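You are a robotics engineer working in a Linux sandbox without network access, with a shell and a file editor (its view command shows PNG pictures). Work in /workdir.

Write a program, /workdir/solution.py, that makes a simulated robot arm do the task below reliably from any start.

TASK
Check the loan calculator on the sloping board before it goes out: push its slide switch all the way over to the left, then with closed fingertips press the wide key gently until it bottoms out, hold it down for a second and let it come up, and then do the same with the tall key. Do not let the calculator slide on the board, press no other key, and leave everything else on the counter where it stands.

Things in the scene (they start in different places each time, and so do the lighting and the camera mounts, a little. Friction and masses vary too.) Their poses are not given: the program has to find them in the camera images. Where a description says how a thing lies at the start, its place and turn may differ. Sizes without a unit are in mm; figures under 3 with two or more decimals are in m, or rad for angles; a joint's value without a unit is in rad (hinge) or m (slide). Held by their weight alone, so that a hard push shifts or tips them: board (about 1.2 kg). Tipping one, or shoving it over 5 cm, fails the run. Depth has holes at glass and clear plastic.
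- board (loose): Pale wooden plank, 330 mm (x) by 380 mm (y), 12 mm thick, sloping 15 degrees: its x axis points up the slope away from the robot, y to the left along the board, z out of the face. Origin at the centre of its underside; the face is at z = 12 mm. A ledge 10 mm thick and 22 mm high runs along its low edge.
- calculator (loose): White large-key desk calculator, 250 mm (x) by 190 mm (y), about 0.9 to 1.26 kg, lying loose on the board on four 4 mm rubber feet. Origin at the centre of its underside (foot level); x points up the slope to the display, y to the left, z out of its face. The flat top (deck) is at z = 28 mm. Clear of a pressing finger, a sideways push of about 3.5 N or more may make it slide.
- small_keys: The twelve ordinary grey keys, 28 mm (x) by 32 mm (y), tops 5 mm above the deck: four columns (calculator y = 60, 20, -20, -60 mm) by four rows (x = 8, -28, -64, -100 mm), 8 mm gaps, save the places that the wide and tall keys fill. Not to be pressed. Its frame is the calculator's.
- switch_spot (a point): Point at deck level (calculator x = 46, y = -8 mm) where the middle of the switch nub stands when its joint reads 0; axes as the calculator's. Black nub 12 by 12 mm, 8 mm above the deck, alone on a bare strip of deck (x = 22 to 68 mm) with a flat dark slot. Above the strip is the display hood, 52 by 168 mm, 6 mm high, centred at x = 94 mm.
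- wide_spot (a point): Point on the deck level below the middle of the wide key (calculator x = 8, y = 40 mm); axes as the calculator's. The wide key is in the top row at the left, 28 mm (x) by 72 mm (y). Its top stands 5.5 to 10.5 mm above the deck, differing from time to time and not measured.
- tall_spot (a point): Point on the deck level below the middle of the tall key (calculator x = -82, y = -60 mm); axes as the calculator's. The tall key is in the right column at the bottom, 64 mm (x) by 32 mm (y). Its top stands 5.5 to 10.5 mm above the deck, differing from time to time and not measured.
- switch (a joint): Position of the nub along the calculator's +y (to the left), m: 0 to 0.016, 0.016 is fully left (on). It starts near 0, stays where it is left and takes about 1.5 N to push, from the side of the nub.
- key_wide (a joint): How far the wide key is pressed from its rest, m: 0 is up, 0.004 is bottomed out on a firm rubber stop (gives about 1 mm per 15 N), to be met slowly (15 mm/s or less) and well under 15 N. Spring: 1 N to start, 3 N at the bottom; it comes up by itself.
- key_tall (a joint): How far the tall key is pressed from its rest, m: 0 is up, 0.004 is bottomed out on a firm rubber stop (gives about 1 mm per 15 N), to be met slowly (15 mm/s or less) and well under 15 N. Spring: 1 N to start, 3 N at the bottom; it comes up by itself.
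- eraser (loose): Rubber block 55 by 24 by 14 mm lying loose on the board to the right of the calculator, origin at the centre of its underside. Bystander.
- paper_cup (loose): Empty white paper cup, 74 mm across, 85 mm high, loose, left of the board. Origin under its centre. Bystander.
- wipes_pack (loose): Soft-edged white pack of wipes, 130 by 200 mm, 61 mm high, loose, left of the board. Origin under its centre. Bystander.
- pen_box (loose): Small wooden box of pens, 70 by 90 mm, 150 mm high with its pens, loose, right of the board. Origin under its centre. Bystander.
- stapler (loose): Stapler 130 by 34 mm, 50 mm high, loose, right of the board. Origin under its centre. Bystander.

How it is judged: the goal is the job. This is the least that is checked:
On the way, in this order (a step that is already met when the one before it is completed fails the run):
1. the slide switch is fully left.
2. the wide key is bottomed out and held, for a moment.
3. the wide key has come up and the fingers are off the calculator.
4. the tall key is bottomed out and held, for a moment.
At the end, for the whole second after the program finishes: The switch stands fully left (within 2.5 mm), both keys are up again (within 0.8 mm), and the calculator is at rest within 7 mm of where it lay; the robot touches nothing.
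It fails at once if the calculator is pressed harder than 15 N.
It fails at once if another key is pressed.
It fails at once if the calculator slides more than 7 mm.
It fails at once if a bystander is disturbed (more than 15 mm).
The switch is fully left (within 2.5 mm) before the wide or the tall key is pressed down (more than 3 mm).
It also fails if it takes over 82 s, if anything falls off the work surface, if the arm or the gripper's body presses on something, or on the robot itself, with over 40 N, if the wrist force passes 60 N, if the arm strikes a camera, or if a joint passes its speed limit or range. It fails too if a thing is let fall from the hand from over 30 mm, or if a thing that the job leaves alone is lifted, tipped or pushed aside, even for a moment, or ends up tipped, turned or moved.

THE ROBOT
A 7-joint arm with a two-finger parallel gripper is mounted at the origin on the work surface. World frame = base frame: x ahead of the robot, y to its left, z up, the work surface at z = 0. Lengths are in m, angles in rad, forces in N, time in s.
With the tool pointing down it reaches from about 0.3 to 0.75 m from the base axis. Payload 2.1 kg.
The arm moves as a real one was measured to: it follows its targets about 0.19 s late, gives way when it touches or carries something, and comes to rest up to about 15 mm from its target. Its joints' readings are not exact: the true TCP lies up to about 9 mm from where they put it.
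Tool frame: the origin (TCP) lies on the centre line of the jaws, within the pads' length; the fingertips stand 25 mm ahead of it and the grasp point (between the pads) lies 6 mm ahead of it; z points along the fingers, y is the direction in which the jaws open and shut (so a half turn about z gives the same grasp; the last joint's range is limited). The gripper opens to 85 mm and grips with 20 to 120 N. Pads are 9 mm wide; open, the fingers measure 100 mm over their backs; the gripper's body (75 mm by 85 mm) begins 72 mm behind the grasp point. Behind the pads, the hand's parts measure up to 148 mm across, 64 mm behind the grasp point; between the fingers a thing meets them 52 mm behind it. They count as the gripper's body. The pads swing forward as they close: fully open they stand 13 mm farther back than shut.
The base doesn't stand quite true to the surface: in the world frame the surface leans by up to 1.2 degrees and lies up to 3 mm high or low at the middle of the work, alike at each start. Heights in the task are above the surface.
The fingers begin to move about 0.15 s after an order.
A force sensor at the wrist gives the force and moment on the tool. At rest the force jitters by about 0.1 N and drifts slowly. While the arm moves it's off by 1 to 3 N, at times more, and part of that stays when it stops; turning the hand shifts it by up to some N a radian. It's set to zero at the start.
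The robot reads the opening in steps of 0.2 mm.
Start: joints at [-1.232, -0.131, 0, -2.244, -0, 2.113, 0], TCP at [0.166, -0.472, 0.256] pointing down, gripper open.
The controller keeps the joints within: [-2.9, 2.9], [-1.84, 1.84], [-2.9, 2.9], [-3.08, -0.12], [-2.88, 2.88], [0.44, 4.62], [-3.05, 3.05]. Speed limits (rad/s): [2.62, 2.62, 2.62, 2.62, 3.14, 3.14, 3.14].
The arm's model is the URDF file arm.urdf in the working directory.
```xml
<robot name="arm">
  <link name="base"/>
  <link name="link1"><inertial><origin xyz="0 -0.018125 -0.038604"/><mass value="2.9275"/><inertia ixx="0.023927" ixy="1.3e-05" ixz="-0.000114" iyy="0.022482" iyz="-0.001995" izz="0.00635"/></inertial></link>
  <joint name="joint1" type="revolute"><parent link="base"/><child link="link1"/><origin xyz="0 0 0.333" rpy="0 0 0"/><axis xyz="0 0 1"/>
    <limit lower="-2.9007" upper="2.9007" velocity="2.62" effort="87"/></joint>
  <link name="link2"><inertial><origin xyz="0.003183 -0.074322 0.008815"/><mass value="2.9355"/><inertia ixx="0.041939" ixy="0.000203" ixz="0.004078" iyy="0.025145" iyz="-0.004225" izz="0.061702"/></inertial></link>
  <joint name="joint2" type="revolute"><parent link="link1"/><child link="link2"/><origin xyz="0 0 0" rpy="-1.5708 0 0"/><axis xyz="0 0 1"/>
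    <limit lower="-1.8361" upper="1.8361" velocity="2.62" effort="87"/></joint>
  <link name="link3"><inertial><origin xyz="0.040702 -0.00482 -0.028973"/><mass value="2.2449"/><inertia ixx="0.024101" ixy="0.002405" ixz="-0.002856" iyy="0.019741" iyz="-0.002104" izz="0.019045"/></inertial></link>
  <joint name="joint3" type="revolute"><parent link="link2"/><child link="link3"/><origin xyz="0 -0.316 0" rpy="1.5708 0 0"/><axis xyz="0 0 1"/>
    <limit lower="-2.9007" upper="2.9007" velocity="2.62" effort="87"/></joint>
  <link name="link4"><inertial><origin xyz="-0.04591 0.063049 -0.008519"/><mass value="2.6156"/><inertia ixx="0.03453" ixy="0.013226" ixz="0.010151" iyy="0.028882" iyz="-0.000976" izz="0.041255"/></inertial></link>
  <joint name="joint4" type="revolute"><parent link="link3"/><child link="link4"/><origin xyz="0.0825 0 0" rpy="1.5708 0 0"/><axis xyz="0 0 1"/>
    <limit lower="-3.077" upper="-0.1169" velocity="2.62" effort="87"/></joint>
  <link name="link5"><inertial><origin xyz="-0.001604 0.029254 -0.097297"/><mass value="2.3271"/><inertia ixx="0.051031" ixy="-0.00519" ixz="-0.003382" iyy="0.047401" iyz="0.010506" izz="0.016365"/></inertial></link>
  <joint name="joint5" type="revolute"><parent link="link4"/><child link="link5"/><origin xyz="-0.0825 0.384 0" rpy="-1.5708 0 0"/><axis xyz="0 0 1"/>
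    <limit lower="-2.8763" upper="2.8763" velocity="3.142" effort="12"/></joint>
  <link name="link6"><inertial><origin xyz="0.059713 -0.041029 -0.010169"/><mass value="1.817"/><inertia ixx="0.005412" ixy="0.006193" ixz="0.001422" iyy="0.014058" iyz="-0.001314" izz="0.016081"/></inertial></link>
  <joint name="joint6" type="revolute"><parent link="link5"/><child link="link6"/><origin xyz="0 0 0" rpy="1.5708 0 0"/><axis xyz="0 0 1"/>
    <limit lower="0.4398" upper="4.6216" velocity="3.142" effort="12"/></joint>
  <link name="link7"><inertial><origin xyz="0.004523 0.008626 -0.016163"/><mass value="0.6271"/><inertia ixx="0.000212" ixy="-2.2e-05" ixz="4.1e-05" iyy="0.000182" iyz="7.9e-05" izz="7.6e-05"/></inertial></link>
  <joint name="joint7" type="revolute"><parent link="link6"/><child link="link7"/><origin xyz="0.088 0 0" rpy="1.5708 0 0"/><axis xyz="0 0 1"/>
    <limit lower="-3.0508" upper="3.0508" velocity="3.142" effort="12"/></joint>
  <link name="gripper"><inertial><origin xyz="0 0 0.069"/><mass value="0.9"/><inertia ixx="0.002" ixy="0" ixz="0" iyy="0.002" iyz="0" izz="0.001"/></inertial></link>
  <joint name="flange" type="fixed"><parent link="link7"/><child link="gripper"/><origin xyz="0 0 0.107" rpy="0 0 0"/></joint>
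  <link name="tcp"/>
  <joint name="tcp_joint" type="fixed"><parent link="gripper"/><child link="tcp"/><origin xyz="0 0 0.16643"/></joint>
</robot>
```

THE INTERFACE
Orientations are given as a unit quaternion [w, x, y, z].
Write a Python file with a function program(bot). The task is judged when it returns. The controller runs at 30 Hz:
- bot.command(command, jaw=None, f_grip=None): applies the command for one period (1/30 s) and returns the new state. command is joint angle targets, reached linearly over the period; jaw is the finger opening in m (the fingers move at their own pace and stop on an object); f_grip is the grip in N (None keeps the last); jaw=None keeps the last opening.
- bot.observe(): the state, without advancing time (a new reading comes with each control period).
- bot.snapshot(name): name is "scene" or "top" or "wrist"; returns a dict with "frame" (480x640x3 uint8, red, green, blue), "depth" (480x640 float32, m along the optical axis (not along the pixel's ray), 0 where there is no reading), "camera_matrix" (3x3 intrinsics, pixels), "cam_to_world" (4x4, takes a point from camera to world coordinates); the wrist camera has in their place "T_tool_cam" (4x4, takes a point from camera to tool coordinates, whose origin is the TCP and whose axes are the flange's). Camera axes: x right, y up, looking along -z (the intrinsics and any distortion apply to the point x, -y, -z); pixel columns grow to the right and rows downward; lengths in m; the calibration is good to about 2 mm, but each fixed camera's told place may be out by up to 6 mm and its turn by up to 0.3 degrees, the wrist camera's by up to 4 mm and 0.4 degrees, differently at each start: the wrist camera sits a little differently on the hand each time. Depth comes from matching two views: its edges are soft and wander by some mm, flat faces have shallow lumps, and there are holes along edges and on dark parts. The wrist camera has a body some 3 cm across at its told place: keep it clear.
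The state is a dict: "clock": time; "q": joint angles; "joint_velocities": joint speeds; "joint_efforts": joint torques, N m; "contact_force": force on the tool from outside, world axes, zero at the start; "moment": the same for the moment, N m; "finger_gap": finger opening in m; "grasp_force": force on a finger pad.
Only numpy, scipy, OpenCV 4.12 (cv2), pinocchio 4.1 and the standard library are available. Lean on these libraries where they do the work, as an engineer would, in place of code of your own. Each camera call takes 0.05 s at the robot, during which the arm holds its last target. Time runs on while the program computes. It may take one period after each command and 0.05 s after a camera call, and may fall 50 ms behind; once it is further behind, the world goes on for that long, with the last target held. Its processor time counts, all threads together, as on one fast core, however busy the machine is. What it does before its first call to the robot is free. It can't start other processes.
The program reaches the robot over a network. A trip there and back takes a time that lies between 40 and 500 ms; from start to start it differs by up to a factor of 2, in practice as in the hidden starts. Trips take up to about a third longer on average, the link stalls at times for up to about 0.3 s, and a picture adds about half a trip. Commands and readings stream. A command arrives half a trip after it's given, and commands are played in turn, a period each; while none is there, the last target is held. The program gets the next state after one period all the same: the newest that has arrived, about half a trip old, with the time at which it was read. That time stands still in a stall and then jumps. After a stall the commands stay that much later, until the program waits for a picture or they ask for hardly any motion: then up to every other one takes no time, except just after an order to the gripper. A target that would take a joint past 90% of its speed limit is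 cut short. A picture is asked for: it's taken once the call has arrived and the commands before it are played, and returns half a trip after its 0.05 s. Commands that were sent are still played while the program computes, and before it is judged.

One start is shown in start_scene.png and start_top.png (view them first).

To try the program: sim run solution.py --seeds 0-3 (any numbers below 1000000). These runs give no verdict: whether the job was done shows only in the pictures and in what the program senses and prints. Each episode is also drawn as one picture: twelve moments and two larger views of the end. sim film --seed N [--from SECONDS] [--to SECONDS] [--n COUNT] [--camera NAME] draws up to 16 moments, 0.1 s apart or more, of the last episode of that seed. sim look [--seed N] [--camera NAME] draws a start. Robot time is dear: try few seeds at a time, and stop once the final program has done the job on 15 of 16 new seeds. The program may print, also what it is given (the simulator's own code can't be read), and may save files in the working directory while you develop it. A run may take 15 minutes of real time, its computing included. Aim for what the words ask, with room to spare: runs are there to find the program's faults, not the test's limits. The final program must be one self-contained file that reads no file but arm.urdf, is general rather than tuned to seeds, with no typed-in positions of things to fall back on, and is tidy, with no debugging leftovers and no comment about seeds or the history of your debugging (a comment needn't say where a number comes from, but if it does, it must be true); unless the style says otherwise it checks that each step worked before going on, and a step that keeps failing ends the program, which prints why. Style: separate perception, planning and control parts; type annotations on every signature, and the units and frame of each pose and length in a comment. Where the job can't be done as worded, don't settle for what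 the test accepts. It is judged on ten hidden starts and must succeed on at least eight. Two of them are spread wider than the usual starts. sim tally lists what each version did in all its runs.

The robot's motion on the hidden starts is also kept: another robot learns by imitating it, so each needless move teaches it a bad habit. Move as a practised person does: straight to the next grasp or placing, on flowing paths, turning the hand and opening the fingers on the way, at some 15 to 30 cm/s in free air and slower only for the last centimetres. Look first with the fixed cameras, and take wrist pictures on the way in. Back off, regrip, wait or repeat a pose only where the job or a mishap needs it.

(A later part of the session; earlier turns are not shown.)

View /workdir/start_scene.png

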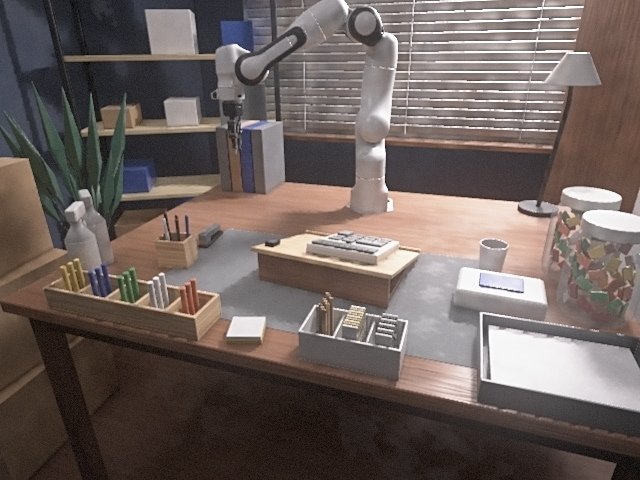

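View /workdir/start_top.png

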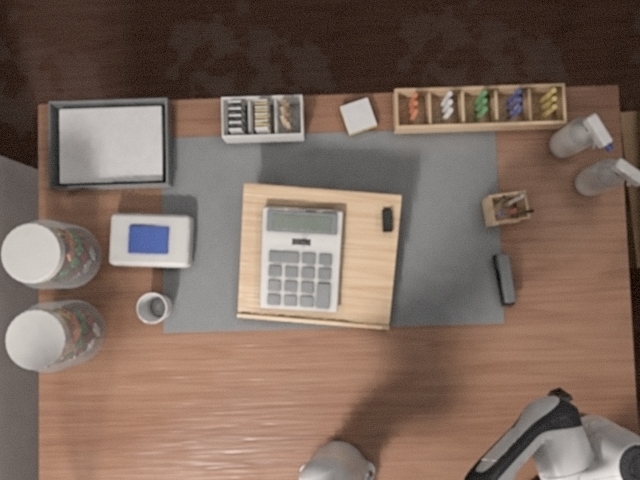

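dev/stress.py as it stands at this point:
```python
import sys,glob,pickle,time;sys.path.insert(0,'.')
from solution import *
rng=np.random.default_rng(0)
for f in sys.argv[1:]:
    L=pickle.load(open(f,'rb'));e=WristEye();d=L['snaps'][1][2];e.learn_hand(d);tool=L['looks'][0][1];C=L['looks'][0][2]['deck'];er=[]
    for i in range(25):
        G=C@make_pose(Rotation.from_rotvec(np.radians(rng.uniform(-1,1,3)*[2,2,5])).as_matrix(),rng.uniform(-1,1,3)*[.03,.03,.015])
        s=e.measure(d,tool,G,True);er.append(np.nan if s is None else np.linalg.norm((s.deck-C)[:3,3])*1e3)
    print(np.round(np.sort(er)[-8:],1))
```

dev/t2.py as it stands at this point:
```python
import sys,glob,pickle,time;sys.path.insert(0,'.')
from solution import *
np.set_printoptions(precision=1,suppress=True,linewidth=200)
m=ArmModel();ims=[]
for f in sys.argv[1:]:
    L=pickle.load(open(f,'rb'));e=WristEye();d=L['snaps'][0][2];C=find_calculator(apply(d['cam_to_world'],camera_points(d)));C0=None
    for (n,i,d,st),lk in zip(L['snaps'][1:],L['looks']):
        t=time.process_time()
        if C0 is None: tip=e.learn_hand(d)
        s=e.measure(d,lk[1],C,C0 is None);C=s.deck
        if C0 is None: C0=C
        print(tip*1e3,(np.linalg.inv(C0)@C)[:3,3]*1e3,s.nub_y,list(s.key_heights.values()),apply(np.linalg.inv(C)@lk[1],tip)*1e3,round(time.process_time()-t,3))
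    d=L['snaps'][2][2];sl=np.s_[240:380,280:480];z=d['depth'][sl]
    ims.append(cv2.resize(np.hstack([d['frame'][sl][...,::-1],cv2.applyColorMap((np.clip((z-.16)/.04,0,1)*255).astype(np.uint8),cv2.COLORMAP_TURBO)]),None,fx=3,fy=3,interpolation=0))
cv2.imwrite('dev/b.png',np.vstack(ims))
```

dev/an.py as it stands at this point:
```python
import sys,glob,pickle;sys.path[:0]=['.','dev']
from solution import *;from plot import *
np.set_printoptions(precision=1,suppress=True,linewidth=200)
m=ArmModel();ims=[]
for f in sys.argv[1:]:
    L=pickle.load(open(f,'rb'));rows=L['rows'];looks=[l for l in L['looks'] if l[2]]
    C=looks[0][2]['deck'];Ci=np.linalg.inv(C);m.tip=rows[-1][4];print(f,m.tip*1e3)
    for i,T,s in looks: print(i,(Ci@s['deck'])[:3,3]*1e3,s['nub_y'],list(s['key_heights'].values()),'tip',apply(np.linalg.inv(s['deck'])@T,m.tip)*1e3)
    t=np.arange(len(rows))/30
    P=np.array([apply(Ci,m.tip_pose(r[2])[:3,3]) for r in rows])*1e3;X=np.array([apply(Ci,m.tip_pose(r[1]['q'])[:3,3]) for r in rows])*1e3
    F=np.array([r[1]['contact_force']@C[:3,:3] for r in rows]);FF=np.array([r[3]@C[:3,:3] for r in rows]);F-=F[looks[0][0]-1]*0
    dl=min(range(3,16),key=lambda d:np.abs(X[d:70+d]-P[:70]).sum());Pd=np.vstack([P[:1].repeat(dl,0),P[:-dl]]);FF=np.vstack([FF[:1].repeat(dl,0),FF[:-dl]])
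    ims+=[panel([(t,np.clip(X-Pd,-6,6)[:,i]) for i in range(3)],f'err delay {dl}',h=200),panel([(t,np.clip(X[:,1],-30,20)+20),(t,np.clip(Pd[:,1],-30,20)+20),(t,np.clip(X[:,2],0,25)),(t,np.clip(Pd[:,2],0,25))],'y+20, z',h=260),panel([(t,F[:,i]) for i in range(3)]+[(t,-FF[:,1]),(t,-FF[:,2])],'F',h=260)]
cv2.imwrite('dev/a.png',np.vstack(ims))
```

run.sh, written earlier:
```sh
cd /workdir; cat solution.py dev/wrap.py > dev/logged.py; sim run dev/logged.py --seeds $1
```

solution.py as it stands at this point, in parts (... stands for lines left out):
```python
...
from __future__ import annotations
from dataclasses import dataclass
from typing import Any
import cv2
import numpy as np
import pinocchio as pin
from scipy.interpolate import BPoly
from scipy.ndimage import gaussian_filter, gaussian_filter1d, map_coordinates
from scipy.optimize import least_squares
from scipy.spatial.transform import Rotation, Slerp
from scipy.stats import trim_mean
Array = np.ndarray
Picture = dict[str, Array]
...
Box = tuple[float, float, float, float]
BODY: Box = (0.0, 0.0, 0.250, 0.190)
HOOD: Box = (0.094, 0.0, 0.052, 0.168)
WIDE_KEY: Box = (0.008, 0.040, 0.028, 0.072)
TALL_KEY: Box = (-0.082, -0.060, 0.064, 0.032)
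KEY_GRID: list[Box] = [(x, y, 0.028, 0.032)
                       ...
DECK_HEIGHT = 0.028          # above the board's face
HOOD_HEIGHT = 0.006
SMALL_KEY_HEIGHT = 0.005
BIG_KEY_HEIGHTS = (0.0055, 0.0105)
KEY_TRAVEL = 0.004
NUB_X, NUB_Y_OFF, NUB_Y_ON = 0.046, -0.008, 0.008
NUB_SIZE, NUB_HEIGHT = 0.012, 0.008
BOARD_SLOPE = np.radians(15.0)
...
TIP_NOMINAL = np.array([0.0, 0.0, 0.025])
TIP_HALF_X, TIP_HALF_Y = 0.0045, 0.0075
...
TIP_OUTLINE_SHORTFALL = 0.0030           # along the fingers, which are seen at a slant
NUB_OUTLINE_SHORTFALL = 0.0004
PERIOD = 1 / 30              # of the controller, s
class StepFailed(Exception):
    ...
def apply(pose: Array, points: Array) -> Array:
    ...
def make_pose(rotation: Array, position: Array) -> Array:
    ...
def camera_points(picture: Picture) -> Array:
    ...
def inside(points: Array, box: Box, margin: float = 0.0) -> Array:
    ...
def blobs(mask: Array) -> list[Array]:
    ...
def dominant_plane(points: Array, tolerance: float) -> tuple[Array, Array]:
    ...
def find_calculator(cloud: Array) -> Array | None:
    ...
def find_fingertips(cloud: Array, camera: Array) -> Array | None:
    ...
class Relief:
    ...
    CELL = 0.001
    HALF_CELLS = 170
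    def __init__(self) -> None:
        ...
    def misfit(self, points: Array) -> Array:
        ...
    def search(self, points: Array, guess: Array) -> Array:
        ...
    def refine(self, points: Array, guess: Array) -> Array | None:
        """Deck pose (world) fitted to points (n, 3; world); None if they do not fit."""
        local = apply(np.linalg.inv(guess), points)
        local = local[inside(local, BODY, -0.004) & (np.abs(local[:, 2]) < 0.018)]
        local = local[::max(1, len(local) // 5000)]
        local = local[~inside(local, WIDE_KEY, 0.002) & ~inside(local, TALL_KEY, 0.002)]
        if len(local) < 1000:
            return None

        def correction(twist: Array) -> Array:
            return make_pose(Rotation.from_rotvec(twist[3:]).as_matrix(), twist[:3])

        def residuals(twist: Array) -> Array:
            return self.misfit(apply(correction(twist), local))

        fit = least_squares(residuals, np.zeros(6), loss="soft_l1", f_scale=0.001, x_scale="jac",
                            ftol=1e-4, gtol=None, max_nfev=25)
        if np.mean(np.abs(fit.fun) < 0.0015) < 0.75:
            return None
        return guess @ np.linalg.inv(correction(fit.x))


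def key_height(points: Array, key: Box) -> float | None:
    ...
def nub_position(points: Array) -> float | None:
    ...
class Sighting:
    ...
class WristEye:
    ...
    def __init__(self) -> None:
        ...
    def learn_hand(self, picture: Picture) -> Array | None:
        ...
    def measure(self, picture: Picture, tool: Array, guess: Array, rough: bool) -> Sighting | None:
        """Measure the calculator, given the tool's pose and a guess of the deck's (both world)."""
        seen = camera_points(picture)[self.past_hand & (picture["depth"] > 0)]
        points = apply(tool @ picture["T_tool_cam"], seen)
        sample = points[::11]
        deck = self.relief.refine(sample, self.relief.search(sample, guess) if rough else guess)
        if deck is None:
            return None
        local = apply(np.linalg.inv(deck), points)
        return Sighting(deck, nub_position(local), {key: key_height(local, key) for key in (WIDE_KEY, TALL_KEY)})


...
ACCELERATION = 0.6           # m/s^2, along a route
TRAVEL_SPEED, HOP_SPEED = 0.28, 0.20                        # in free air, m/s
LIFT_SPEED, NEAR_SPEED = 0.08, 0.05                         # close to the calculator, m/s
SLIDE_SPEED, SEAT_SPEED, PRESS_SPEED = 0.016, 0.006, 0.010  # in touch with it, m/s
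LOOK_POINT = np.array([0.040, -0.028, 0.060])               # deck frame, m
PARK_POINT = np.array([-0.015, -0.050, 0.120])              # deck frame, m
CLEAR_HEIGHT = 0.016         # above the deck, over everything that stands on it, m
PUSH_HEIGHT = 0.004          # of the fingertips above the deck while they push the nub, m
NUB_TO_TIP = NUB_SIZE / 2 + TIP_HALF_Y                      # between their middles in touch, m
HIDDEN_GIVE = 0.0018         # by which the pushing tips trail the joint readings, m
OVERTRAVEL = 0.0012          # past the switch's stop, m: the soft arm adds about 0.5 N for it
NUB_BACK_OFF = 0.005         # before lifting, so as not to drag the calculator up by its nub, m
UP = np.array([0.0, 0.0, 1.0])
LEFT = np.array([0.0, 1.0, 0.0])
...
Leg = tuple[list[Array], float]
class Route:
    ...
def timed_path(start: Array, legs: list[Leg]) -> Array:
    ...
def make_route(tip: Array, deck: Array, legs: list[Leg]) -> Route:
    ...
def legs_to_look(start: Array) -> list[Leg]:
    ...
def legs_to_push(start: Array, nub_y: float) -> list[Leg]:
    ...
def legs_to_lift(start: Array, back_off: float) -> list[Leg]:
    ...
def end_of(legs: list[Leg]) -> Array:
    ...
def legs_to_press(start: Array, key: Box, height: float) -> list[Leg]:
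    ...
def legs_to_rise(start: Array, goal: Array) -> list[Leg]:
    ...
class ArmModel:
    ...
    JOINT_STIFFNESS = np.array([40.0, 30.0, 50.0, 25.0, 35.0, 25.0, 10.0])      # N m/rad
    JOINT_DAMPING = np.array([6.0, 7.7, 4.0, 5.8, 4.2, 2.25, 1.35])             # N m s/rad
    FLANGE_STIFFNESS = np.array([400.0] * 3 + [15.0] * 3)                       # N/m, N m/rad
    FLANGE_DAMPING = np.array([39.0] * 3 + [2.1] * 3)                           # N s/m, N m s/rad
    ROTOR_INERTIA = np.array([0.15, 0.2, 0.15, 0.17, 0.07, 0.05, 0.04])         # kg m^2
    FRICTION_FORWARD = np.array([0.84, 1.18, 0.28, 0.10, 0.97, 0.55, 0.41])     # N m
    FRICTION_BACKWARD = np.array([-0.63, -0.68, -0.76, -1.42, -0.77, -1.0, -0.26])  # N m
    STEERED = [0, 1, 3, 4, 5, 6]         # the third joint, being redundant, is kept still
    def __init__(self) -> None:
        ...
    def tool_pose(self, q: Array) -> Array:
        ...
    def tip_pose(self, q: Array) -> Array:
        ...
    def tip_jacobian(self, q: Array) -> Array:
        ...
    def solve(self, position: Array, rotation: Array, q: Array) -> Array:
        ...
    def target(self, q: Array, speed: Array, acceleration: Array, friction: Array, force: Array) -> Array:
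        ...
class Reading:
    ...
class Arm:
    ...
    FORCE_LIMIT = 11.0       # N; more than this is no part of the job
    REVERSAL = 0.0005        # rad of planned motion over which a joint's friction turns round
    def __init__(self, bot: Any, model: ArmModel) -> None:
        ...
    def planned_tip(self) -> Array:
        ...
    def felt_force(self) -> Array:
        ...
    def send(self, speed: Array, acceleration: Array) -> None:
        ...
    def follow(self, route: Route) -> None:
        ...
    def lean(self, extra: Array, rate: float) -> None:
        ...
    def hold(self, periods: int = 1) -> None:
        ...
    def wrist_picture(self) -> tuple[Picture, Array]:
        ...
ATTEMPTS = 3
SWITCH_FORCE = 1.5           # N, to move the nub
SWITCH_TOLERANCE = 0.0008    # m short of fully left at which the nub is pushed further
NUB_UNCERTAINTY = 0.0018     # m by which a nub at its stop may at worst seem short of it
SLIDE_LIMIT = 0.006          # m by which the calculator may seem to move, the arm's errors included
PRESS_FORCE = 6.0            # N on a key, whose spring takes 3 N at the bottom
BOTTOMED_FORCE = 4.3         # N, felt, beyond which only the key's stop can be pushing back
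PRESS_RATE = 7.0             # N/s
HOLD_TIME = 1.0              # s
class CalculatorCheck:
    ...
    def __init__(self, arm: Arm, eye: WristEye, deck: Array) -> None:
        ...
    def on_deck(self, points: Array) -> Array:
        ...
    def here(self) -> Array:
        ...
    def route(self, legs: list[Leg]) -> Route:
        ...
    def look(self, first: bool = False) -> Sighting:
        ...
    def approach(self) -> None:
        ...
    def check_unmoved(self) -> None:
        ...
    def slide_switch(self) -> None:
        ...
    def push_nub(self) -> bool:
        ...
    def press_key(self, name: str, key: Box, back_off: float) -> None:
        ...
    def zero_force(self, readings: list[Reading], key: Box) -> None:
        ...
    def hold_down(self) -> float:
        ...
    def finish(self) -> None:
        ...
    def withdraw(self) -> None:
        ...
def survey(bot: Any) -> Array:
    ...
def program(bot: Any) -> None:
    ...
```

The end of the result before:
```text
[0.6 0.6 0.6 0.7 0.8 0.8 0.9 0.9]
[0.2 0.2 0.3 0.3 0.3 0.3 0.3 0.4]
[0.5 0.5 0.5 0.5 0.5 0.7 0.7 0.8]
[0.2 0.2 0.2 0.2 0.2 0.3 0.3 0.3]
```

```bash
cd /workdir; sed -i 's/ftol=1e-4, gtol=None/ftol=1e-5, gtol=None/; s|local = local\[::max(1, len(local) // 5000)\]|local = local[::max(1, len(local) // 8000)]|; s/sample = points\[::11\]/sample = points[::7]/' solution.py; time OMP_NUM_THREADS=1 python dev/stress.py dev/log/*; OMP_NUM_THREADS=1 python dev/t2.py dev/log/*
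cat > dev/sum.py <<'E'
import sys,glob,pickle;sys.path[:0]=['.','dev']
from solution import *
np.set_printoptions(precision=1,suppress=True,linewidth=220)
m=ArmModel()
def edge(d,tool,C):
    T=np.linalg.inv(tool@d['T_tool_cam'])@C
    g=np.stack(np.meshgrid(np.arange(-.06,.04,.0005),np.arange(-.26,-.11,.0005),[-.028],indexing='ij'),-1)[:,:,0]
    p=apply(T,g)*(1,-1,-1)@d['camera_matrix'].T;uv=(p[...,:2]/p[...,2:]).astype(np.float32)
    ok=(uv[...,0]>3)&(uv[...,1]>3)
    im=cv2.remap(d['frame'].astype(np.float32),uv,None,1).mean(2)
    return (im/(cv2.GaussianBlur(im,(0,0),8)+1)).astype(np.float32),cv2.erode(ok.astype(np.uint8),np.ones((41,41)))
for f in sys.argv[1:]:
    L=pickle.load(open(f,'rb'));rows=L['rows'];lk=[l for l in L['looks'] if l[2]];m.tip=rows[-1][4];C0=lk[0][2]['deck'];C=lk[-2][2]['deck'];Ci=np.linalg.inv(C)
    X=np.array([apply(Ci,m.tip_pose(r[1]['q'])[:3,3]) for r in rows])*1e3;F=np.array([r[1]['contact_force']@C[:3,:3] for r in rows]);FF=np.array([r[3]@C[:3,:3] for r in rows]);t=np.array([r[1]['clock'] for r in rows])
    V=np.array([C[:3,:3].T@m.tip_jacobian(r[1]['q'])[:3]@r[1]['joint_velocities'] for r in rows])*1e3
    i=lk[-2][0];sl=(X[:,2]<8)&(np.arange(len(X))<i)
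    free=np.median(F[(np.arange(len(X))<i)&(X[:,2]<14)&(X[:,1]<-24),1]);seat=free-np.median(F[i+1:i+4,1])
    out=f"{f[-11:-4]} pos{C0[:2,3]*1e3} yaw{np.degrees(np.arctan2(C0[1,0],C0[0,0])):4.0f} tip{m.tip*1e3} look{apply(np.linalg.inv(C0)@lk[0][1],m.tip)*1e3} n{len(L['looks'])} nub{np.array([np.nan if l[2]['nub_y'] is None else l[2]['nub_y']*1e3+8 for l in lk])} give{(np.linalg.inv(C0)@C)[1,3]*1e3:4.1f} pushz{X[i,2]:4.1f} seatF{seat:4.1f}"
    for key in (WIDE_KEY,TALL_KEY):
        k=np.nonzero(inside(X/1e3,key)&(X[:,2]<20))[0]
        if not len(k): continue
        b=np.median(F[k[:8],2]);dn=k[F[k,2]-b>3.6];j=dn[0]
        out+=f" | off{X[dn[-5],:2]-np.array(key[:2])*1e3} v{-V[j-4:j+1,2].min():4.1f} F{(F[k,2]-b).max():4.1f} hold{t[dn[-1]]-t[j]:4.1f}"
    sn=[s for s in L['snaps'] if s[0]=='wrist']
    (a,ma),(b,mb)=[edge(sn[i][2],L['looks'][i][1],L['looks'][i][2]['deck']) for i in (0,-1)]
    try: w=cv2.findTransformECC(b,a,np.eye(2,3,dtype=np.float32),cv2.MOTION_TRANSLATION,(3,50,1e-4),ma&mb,5);out+=f" slide{w[1][::-1,2]*.5}"
    except cv2.error: out+=" slide?"
    print(out)
E
rm dev/log/*; bash dev/run.sh 5-8; python dev/sum.py dev/log/*;python dev/an.py $(ls dev/log/*|tail -2) >/dev/null
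```

View /workdir/dev/a.png

```text
[0.6 0.7 0.7 0.7 0.7 0.8 0.8 0.8]
[0.3 0.3 0.3 0.3 0.4 0.4 0.4 0.4]
[0.5 0.6 0.6 0.6 0.7 0.7 0.7 0.7]
[0.2 0.2 0.3 0.3 0.3 0.3 0.3 0.4]
[ 1.4  3.  23.7] [0. 0. 0.] -0.007620555199663698 [0.005863780084918516, 0.008001475060126939] [ 33.7 -13.1  51. ] 0.172
[ 1.4  3.  23.7] [-0.1  2.1  0.1] 0.006366319018741915 [0.0058406327961358535, 0.007932513414230173] [46.7 -7.1  2.4] 0.108
[-0.3  0.6 22. ] [ 0. -0. -0.] -0.008044297876351353 [0.00703702603792853, 0.008587666882797405] [ 41.7 -27.7  56.5] 0.167
[-0.3  0.6 22. ] [0.1 2.4 0.3] 0.0067133075570163046 [0.007047906005049988, 0.008547869722460025] [46.6 -6.7  2. ] 0.134
[-0.9  0.4 27.3] [0. 0. 0.] -0.006897819087006115 [0.00944352462863391, 0.007909832403690892] [ 35.  -27.   51.8] 0.186
[-0.9  0.4 27.3] [-0.1  1.5  0.2] 0.007850142794396595 [0.009422054102231382, 0.0077734839059473634] [46.3 -5.3  3.2] 0.124
[-0.9  0.4 27.3] [0.4 0.4 0.3] 0.008013396295902395 [0.009394879005293531, 0.0078396466661394] [-17.2 -49.2 117. ] 0.087
[-0.4  0.5 21.8] [ 0.  0. -0.] -0.008549506979947857 [0.007031827270369554, 0.008631981312582686] [ 41.6 -27.7  56.7] 0.191
[-0.4  0.5 21.8] [0.  1.9 0.3] 0.008006630204340857 [0.0070358968001555215, 0.008541062107567991] [46.4 -5.6  1.9] 0.11
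[-0.4  0.5 21.8] [-0.4 -0.4  0.1] 0.0074167817392755825 [0.00698427768123621, 0.00852643054998841] [-16.4 -49.5 117.1] 0.118
seed 5: ran (18.46 s, 0.24 s of it while the program computed)
  peaks (forces smoothed over 0.04 s; joint_speed as a share of its limit): {'wrist_N': 5.46, 'joint_speed': 0.24}
  printed:
    switch fully left, seen at 16.1 mm
    wide key held down with 5.2 N, 4.9 mm deep
    tall key held down with 5.5 N, 4.9 mm deep
    done: both keys are up and the calculator lies where it lay
    dev/log/1799219509.358.pkl
seed 6: ran (18.28 s, 0.38 s of it while the program computed)
  peaks (forces smoothed over 0.04 s; joint_speed as a share of its limit): {'wrist_N': 5.92, 'joint_speed': 0.24}
  printed:
    switch fully left, seen at 16.4 mm
    wide key held down with 5.9 N, 4.6 mm deep
    tall key held down with 5.6 N, 5.0 mm deep
    done: both keys are up and the calculator lies where it lay
    dev/log/1799219507.293.pkl
seed 7: ran (18.52 s, 0.17 s of it while the program computed)
  peaks (forces smoothed over 0.04 s; joint_speed as a share of its limit): {'wrist_N': 6.23, 'joint_speed': 0.25}
  printed:
    switch fully left, seen at 16.0 mm
    wide key held down with 5.9 N, 5.0 mm deep
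    tall key held down with 6.0 N, 4.4 mm deep
    done: both keys are up and the calculator lies where it lay
    dev/log/1799219509.077.pkl
seed 8: ran (19.01 s, 0.25 s of it while the program computed)
  peaks (forces smoothed over 0.04 s; joint_speed as a share of its limit): {'wrist_N': 6.71, 'joint_speed': 0.25}
  printed:
    switch fully left, seen at 15.8 mm
    wide key held down with 6.2 N, 4.1 mm deep
    tall key held down with 6.4 N, 3.6 mm deep
    done: both keys are up and the calculator lies where it lay
    dev/log/1799219511.116.pkl
seed 5 drawn, picture: /workdir/pics/film_13_5.png
seed 6 drawn, picture: /workdir/pics/film_13_6.png
seed 7 drawn, picture: /workdir/pics/film_13_7.png
seed 8 drawn, picture: /workdir/pics/film_13_8.png
4 run
507.293 pos[532.8 -36. ] yaw   9 tip[ 0.2 -0.5 21.4] look[ 40.9 -26.8  52.4] n3 nub[-0.2 16.4 15.5] give 1.6 pushz 3.6 seatF 2.1 | off[ 0.1 -0.1] v 6.6 F 6.2 hold 1.5 | off[0.4 0.4] v 5.6 F 5.8 hold 1.4 slide[ 0.1 -0.8]
509.077 pos[535.4  -7.5] yaw   1 tip[ 0.2  1.1 23.9] look[ 41.1 -28.4  53.1] n3 nub[ 1.9 16.  15.6] give 1.4 pushz 4.1 seatF 2.2 | off[ 0.1 -0.6] v 6.3 F 6.4 hold 1.5 | off[0.3 0.1] v 5.7 F 6.3 hold 1.5 slide[-0.   0.8]
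509.358 pos[613.2  54.8] yaw   2 tip[-2.9 -0.7 26.2] look[ 39.5 -25.2  52.5] n3 nub[ 2.5 16.1 15.3] give 1.2 pushz 4.8 seatF 2.2 | off[-0.4  0.6] v 6.8 F 5.7 hold 1.4 | off[ 0.3 -0.1] v 6.0 F 5.9 hold 1.5 slide[ 0.2 -0.3]
511.116 pos[587.1 100.9] yaw   4 tip[ 0.7  1.7 22.8] look[ 40.5 -30.5  54.6] n3 nub[ 1.9 15.8 15.6] give 1.5 pushz 4.8 seatF 1.7 | off[-0.  -1.4] v 7.6 F 6.4 hold 1.5 | off[ 0.2 -1.7] v 6.1 F 7.0 hold 1.6 slide[ 0.6 -0.5]

real	0m18.002s
user	0m16.072s
sys	0m1.470s
```

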